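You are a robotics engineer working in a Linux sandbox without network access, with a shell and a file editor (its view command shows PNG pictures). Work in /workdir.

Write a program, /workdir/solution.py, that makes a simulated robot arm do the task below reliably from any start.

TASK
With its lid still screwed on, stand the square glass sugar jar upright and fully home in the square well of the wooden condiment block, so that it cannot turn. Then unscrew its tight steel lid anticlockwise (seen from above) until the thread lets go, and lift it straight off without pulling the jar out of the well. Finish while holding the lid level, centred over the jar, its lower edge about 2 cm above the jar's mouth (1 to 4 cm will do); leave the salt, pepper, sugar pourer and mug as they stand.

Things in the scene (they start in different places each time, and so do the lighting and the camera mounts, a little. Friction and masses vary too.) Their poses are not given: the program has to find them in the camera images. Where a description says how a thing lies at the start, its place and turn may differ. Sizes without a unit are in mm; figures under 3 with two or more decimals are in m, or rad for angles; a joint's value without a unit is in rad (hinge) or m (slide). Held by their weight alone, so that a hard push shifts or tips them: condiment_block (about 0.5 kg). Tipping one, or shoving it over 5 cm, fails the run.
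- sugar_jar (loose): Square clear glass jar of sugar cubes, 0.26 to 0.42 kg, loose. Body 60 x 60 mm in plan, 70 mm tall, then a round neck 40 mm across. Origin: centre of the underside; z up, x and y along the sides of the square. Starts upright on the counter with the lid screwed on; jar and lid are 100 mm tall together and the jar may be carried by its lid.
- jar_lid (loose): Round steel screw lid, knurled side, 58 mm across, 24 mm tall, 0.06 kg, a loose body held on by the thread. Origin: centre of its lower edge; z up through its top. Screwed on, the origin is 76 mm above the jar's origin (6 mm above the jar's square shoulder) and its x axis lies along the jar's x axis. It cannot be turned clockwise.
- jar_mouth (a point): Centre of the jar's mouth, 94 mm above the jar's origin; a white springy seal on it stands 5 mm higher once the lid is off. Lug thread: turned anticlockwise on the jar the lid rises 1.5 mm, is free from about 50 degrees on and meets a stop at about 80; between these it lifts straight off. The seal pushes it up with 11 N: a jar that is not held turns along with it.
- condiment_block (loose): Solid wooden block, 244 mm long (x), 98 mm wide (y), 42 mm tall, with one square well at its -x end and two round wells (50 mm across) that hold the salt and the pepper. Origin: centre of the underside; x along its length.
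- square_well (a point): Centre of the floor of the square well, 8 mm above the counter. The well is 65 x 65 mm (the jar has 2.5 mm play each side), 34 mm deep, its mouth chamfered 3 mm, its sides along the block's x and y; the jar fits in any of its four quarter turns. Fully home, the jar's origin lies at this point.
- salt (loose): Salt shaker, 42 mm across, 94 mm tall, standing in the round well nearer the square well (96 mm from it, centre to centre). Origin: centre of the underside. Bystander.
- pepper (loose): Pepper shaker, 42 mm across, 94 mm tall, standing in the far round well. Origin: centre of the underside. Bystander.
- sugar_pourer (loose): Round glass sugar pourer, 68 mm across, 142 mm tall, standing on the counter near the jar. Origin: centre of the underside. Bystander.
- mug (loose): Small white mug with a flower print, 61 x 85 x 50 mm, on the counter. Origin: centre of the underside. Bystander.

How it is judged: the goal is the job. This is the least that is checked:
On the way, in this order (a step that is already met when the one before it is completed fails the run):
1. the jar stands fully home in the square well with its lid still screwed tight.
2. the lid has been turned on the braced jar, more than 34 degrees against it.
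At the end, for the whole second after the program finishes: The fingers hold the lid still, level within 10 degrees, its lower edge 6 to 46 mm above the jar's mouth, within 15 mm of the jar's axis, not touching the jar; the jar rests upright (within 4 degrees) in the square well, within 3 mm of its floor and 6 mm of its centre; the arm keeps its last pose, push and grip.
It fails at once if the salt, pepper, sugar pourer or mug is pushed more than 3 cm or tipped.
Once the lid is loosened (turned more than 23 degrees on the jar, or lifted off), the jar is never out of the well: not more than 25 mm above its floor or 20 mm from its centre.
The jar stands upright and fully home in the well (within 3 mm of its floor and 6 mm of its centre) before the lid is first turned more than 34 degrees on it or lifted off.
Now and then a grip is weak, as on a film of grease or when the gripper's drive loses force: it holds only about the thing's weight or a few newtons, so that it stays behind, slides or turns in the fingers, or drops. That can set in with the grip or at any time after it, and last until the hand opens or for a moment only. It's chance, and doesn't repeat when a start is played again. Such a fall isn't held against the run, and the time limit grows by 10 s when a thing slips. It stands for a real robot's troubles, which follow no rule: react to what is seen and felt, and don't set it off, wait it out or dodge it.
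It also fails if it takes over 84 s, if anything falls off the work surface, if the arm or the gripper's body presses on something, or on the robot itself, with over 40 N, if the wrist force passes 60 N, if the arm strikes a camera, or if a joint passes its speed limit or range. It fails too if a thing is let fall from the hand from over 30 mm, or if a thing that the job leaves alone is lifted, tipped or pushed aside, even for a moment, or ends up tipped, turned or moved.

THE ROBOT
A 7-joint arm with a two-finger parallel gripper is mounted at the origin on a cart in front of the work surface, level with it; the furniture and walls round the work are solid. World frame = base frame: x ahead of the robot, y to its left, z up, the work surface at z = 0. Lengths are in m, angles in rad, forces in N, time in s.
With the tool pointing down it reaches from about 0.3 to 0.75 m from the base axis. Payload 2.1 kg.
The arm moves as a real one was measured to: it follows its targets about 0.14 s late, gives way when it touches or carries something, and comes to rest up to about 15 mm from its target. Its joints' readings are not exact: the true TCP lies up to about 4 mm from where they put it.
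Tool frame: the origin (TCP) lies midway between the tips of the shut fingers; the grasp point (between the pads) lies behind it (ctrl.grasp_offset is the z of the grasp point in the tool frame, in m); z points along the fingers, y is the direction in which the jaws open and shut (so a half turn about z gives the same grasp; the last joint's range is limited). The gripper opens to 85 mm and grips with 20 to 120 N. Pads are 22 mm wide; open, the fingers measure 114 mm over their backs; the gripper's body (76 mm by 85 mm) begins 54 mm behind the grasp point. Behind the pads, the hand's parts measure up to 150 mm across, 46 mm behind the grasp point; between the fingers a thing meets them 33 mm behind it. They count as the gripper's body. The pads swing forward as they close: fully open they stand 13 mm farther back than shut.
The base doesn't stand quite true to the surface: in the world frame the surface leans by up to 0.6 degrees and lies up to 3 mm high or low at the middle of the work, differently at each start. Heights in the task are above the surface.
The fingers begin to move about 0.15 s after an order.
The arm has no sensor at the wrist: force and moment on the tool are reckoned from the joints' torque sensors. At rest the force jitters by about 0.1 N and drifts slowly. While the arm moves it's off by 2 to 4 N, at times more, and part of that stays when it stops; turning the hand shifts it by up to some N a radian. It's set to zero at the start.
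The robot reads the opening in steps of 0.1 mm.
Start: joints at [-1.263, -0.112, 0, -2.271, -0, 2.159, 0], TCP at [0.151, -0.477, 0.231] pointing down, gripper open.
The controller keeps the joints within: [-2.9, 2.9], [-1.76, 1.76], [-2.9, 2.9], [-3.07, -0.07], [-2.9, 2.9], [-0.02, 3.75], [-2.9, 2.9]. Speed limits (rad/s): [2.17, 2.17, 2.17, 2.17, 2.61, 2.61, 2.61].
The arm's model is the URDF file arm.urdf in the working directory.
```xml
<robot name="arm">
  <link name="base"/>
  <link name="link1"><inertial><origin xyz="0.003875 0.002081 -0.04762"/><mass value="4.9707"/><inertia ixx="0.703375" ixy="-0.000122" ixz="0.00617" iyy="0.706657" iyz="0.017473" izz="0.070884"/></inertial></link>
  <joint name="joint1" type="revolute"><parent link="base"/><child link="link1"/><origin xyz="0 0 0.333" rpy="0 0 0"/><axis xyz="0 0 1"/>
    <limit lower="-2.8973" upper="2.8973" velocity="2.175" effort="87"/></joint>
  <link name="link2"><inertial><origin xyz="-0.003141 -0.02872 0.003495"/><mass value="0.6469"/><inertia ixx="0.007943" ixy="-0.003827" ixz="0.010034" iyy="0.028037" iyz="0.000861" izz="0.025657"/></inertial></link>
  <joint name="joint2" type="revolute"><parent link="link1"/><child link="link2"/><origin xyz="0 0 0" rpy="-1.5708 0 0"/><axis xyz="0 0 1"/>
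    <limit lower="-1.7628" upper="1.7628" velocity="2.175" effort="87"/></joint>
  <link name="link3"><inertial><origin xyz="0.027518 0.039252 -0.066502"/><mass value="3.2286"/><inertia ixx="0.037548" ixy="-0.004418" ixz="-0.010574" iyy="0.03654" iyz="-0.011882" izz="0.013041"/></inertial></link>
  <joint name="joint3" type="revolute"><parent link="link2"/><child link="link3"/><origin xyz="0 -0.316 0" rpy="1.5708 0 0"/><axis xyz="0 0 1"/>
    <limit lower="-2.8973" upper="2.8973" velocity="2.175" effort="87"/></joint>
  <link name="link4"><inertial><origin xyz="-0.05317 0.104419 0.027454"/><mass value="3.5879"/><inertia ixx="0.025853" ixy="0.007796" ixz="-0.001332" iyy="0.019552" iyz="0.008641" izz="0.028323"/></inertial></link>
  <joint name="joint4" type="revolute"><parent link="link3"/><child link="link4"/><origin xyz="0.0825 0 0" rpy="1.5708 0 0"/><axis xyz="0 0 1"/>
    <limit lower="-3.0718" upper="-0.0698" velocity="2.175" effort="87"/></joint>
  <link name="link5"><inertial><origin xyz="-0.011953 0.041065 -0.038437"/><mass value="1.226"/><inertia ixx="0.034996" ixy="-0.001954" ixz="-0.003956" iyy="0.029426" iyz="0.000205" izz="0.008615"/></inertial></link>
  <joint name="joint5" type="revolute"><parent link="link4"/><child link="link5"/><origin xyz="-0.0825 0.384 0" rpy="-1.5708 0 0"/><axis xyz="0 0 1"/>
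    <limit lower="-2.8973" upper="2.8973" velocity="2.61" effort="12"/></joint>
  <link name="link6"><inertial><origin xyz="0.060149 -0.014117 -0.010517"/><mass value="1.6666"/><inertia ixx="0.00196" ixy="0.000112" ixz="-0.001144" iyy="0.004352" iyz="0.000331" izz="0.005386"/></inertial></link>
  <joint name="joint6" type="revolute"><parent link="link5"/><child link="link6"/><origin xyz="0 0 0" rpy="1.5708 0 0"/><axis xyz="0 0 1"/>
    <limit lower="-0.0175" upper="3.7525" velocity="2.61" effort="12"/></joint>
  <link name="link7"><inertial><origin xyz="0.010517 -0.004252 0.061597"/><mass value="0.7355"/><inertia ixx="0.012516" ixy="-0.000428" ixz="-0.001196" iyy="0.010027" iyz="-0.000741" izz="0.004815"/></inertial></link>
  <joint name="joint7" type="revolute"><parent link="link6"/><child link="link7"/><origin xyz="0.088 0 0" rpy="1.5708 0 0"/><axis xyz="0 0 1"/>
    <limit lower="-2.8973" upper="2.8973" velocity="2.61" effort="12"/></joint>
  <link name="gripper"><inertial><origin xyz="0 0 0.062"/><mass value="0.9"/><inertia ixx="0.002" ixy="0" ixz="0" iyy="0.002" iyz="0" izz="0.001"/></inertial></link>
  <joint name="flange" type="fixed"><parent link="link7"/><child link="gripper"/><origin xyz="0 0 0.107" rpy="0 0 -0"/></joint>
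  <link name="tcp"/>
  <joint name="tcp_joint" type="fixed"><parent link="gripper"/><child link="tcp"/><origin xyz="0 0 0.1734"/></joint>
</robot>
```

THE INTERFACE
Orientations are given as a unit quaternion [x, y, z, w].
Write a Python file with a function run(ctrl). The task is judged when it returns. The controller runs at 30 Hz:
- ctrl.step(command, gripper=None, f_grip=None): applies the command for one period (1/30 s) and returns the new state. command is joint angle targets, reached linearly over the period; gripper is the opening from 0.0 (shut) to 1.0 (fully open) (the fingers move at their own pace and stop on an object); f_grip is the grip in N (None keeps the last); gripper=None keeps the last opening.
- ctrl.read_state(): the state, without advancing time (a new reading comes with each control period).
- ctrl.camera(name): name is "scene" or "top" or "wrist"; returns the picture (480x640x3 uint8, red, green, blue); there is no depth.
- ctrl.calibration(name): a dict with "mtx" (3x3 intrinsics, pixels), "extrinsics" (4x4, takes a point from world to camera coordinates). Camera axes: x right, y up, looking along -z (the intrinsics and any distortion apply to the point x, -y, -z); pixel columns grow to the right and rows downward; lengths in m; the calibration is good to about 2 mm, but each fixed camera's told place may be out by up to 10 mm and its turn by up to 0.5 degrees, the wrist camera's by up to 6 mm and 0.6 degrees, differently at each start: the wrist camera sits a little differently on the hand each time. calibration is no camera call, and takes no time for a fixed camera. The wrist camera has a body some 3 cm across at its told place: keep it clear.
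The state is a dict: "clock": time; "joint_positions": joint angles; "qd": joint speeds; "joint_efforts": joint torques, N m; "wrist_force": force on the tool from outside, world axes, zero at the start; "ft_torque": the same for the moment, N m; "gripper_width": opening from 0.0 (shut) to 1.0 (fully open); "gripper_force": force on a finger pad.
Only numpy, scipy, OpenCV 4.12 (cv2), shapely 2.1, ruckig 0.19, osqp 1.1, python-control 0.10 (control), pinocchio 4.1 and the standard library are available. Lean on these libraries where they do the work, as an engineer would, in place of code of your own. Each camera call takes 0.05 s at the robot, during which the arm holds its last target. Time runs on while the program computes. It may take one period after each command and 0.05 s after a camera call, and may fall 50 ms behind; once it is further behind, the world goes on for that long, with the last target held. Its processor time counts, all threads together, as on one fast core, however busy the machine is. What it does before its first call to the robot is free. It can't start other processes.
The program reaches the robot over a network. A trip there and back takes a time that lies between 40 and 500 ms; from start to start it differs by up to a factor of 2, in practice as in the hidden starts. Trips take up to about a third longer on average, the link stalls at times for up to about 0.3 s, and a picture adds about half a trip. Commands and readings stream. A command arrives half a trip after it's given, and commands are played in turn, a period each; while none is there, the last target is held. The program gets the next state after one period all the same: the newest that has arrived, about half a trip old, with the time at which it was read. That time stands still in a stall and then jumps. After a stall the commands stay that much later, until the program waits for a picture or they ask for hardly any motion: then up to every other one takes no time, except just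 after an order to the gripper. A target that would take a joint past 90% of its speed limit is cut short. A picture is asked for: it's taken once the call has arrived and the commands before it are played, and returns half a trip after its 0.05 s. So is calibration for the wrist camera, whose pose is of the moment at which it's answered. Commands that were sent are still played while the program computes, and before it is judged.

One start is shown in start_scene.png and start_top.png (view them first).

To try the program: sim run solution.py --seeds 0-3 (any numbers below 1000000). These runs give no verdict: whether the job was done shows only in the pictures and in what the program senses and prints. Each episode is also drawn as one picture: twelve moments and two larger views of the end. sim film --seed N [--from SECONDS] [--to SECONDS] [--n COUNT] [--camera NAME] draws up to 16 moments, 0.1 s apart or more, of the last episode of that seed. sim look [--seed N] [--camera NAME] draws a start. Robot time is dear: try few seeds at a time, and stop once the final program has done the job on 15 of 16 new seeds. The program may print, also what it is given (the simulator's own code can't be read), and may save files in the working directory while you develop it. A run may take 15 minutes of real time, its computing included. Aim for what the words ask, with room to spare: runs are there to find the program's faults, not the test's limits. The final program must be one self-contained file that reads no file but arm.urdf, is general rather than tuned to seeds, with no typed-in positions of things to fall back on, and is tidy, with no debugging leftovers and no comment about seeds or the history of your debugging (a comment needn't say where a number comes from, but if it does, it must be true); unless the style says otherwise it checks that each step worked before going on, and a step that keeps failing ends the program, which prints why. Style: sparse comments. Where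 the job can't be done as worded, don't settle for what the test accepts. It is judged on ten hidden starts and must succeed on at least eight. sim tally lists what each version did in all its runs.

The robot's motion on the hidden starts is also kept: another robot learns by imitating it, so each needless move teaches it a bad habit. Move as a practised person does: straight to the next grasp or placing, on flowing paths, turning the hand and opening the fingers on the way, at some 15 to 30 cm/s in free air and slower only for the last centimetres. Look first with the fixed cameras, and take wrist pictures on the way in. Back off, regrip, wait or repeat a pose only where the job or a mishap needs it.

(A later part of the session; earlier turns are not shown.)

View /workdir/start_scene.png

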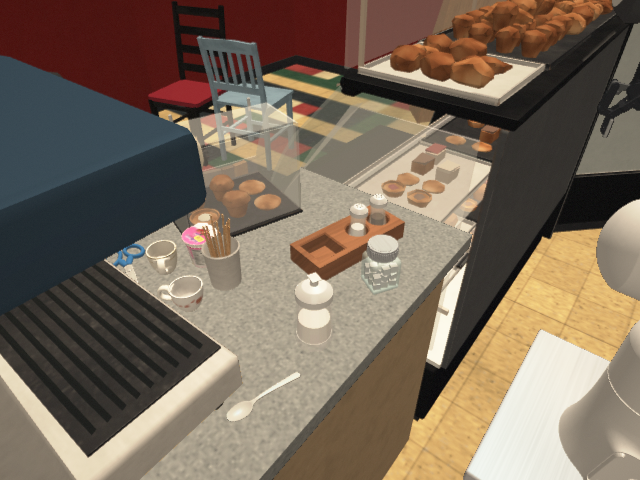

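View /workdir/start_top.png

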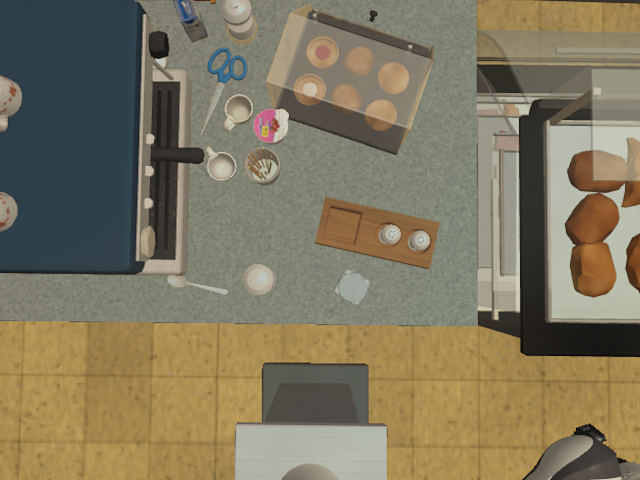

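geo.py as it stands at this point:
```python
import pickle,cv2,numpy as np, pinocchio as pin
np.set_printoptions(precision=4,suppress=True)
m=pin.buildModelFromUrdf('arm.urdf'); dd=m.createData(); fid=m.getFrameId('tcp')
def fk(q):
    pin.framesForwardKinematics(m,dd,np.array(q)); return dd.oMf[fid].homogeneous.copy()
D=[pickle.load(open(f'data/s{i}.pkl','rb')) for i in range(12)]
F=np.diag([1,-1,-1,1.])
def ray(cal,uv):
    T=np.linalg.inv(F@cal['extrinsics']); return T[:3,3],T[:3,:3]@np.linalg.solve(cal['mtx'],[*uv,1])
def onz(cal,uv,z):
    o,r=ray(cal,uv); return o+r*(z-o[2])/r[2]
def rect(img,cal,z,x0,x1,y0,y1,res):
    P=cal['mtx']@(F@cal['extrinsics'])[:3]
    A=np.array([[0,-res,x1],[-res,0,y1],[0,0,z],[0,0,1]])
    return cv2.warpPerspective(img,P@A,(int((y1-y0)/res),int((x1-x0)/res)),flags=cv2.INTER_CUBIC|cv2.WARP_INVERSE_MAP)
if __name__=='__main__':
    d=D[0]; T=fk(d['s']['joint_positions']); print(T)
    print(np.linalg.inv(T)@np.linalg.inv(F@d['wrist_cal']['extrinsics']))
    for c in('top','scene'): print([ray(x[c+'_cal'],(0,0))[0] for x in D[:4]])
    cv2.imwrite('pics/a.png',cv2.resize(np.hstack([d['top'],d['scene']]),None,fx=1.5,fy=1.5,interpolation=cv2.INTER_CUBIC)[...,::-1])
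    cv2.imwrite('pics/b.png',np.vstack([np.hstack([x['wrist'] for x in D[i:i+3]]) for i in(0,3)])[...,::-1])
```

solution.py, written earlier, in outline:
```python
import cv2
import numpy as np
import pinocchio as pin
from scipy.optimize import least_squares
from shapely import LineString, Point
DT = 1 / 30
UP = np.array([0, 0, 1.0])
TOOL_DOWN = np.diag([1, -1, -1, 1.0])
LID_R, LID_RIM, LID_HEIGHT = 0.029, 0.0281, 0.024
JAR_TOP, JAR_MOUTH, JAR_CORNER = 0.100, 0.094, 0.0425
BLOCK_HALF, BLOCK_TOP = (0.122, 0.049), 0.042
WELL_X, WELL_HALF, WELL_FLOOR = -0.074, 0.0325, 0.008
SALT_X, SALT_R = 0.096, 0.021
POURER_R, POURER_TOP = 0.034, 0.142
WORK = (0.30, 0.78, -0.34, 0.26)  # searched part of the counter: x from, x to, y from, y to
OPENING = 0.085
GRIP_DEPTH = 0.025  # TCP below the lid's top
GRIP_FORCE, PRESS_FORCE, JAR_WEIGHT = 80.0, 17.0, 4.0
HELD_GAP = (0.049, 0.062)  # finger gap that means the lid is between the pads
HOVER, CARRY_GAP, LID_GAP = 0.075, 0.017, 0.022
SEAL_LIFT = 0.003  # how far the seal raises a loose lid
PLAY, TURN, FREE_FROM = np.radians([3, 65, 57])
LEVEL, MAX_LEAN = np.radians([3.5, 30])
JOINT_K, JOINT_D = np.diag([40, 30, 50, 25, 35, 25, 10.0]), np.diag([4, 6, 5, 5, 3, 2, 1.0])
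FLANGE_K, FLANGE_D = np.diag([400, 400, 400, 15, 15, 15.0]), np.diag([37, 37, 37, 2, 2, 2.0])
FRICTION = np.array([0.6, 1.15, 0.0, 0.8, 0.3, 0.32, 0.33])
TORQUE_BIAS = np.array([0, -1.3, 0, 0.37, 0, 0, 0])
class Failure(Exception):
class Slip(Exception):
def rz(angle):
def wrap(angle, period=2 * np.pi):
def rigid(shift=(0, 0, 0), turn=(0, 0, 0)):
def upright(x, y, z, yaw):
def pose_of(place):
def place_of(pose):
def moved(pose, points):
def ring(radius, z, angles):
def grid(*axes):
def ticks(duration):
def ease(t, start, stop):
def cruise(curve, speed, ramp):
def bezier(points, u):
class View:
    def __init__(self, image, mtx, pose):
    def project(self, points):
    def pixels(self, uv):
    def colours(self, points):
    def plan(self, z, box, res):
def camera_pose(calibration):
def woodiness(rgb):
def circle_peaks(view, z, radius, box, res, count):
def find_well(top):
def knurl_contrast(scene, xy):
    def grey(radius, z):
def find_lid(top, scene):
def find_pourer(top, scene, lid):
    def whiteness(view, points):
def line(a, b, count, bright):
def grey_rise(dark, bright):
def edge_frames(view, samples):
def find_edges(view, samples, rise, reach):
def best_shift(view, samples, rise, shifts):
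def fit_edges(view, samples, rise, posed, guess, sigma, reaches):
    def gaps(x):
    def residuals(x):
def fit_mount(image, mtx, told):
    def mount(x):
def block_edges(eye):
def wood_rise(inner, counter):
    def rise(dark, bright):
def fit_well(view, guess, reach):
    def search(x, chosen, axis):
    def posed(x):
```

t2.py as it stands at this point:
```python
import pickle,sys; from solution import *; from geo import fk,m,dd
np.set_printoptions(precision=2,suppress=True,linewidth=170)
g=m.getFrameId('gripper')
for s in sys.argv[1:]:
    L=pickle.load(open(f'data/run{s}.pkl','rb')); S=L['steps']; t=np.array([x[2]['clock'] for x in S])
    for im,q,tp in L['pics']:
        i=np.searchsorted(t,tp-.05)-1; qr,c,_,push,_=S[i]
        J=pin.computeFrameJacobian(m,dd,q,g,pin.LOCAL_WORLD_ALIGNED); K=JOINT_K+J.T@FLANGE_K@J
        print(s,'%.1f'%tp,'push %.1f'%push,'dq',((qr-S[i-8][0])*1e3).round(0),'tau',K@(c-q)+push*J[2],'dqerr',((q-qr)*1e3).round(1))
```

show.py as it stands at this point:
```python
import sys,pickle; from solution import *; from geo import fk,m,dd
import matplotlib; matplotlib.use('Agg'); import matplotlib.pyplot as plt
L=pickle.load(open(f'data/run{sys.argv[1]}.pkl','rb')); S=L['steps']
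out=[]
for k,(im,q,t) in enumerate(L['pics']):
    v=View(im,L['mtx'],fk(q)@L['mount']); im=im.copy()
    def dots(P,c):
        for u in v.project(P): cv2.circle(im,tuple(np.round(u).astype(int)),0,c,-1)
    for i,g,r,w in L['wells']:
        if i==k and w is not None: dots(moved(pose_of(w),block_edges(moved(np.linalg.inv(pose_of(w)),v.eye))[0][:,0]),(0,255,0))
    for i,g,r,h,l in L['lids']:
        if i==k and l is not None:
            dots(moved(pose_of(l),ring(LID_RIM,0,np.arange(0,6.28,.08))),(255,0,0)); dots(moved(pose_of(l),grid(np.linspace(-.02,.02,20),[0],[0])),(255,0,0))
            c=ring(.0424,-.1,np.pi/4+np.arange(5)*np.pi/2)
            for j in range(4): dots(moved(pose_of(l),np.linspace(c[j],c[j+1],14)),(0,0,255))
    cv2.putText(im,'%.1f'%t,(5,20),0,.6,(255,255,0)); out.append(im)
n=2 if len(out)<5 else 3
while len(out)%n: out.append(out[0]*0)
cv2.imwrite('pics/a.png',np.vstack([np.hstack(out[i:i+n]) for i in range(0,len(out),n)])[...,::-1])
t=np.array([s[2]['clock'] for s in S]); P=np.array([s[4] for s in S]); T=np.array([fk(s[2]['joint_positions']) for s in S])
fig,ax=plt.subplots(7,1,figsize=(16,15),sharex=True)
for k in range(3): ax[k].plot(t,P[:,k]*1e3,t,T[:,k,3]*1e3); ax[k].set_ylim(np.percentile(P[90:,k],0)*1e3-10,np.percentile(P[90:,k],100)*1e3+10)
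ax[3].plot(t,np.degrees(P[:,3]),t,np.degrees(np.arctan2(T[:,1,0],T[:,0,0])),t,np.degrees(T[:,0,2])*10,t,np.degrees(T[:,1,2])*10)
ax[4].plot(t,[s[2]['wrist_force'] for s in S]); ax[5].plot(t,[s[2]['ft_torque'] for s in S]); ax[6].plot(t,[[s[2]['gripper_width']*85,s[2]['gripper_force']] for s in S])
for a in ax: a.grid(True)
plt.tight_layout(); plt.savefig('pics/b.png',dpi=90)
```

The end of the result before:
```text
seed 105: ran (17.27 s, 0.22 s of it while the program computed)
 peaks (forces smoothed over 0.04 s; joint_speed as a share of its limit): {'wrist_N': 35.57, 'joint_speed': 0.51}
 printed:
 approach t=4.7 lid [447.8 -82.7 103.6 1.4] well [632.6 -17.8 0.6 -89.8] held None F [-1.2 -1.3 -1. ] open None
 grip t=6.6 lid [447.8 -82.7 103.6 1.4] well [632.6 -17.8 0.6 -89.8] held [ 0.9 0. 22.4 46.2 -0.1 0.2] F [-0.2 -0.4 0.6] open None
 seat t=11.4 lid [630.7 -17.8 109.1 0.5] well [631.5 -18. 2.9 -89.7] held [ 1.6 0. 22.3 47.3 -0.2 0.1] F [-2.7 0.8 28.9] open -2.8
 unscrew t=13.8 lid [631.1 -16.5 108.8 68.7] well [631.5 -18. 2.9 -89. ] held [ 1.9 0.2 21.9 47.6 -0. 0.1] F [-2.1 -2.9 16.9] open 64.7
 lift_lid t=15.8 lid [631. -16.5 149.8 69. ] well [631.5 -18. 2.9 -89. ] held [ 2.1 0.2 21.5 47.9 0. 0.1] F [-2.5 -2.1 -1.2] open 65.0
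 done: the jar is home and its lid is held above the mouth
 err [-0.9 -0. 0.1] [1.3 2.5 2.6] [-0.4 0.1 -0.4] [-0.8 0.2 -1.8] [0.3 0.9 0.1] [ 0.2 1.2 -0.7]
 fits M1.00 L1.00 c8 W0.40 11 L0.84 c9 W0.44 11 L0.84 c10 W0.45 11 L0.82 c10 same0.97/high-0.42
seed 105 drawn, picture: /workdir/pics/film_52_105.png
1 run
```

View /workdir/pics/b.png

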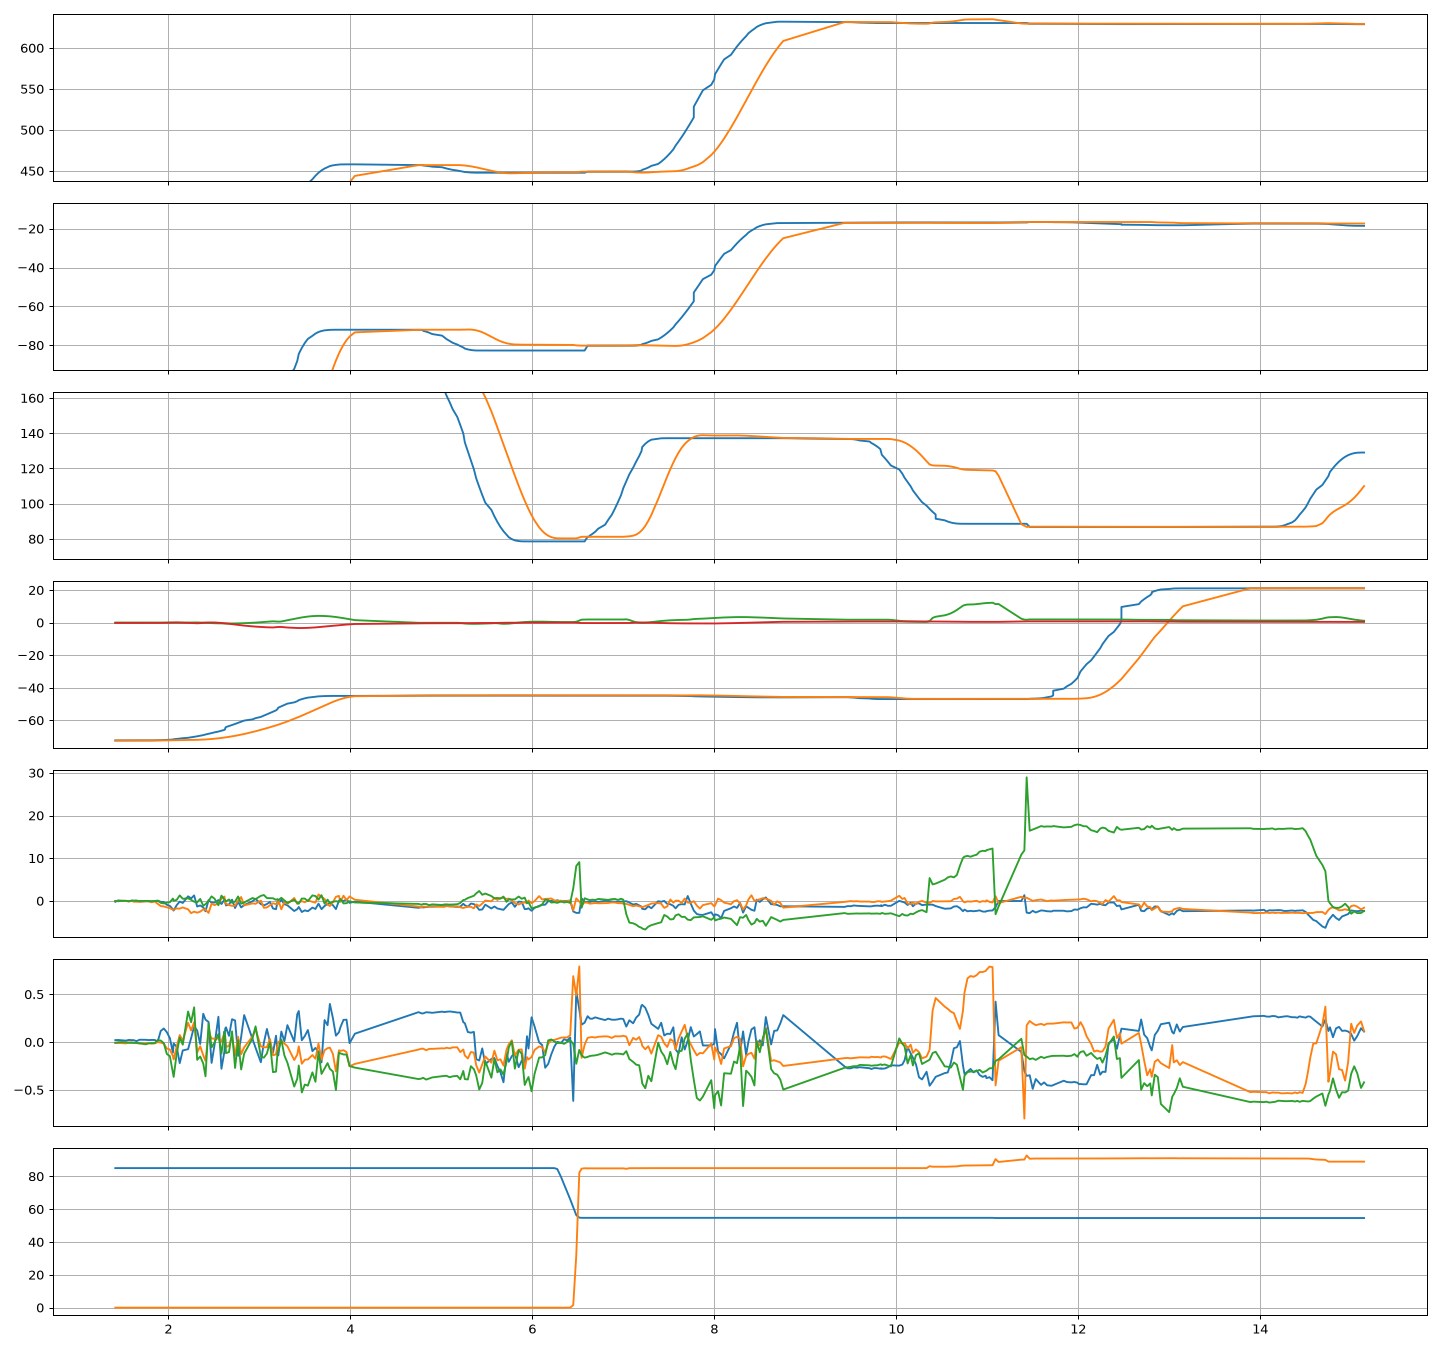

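```bash
cd /workdir; cat > t5.py <<'E'
import pickle,sys; from solution import *; from geo import fk
np.set_printoptions(precision=2,suppress=True,linewidth=170)
out=[]
for s in (105,6,8,9,10,11,18,7):
    L=pickle.load(open(f'data/run{s}.pkl','rb')); k=len(L['pics'])-3; im,q,t=L['pics'][k]; v=View(im,L['mtx'],fk(q)@L['mount'])
    l=[x for x in L['lids'] if x[0]==k][0][4]; w=[x for x in L['wells'] if x[0]==k][0][3]
    c=v.project(l[:3]-[0,0,.1]); x0,y0=int(c[0])-100,int(c[1])-110
    big=cv2.resize(im[y0:y0+160,x0:x0+200],None,fx=3,fy=3,interpolation=cv2.INTER_CUBIC)
    def poly(P,col): cv2.polylines(big,[((v.project(P)-[x0,y0]+.5)*3*16).astype(np.int32)],True,col,1,cv2.LINE_AA,4)
    a=np.pi/4+np.arange(4)*np.pi/2
    poly(moved(pose_of(l),ring(.0424,-.1,a)),(255,0,0)); poly(moved(pose_of(w),ring(.0355*2**.5,.042,a)),(0,255,0))
    cv2.putText(big,str(s),(5,25),0,.8,(255,255,0),2); out.append(big)
    print(s,'lid-well',(l[:2]-w[:2])*1e3,np.degrees(wrap(l[3]-w[3],np.pi/2)),'hand',np.degrees(place_of(fk(q)@TOOL_DOWN)[3:]))
cv2.imwrite('pics/a.png',np.vstack([np.hstack(out[i:i+3]) for i in (0,3)]+[np.hstack(out[6:]+[big*0])])[...,::-1])
E
python3 t5.py; python3 show.py 105 >/dev/null; cp pics/a.png pics/c.png; python3 t5.py >/dev/null
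```

View /workdir/pics/a.png

```text
105 lid-well [ 1.2  -0.16] 1.183125548871368 hand [-45.76   0.07  -0.18]
6 lid-well [0.62 0.01] 0.295445989604003 hand [-71.29   0.08  -0.19]
8 lid-well [-0.05  1.15] 0.1968215943415641 hand [-25.14   0.    -0.27]
9 lid-well [1.89 0.79] -0.8660881292811501 hand [-49.87   0.05  -0.29]
10 lid-well [-4.81  0.58] -0.16275986591256017 hand [-10.55  -0.05   0.01]
11 lid-well [-0.74  1.55] 0.06270111244814391 hand [-85.99  -0.06  -0.29]
18 lid-well [-3.61  0.47] 0.2578976591705064 hand [-24.06  -0.06  -0.1 ]
7 lid-well [-1.48 -0.33] 0.10121112474056436 hand [-61.3   -0.06  -0.26]
```

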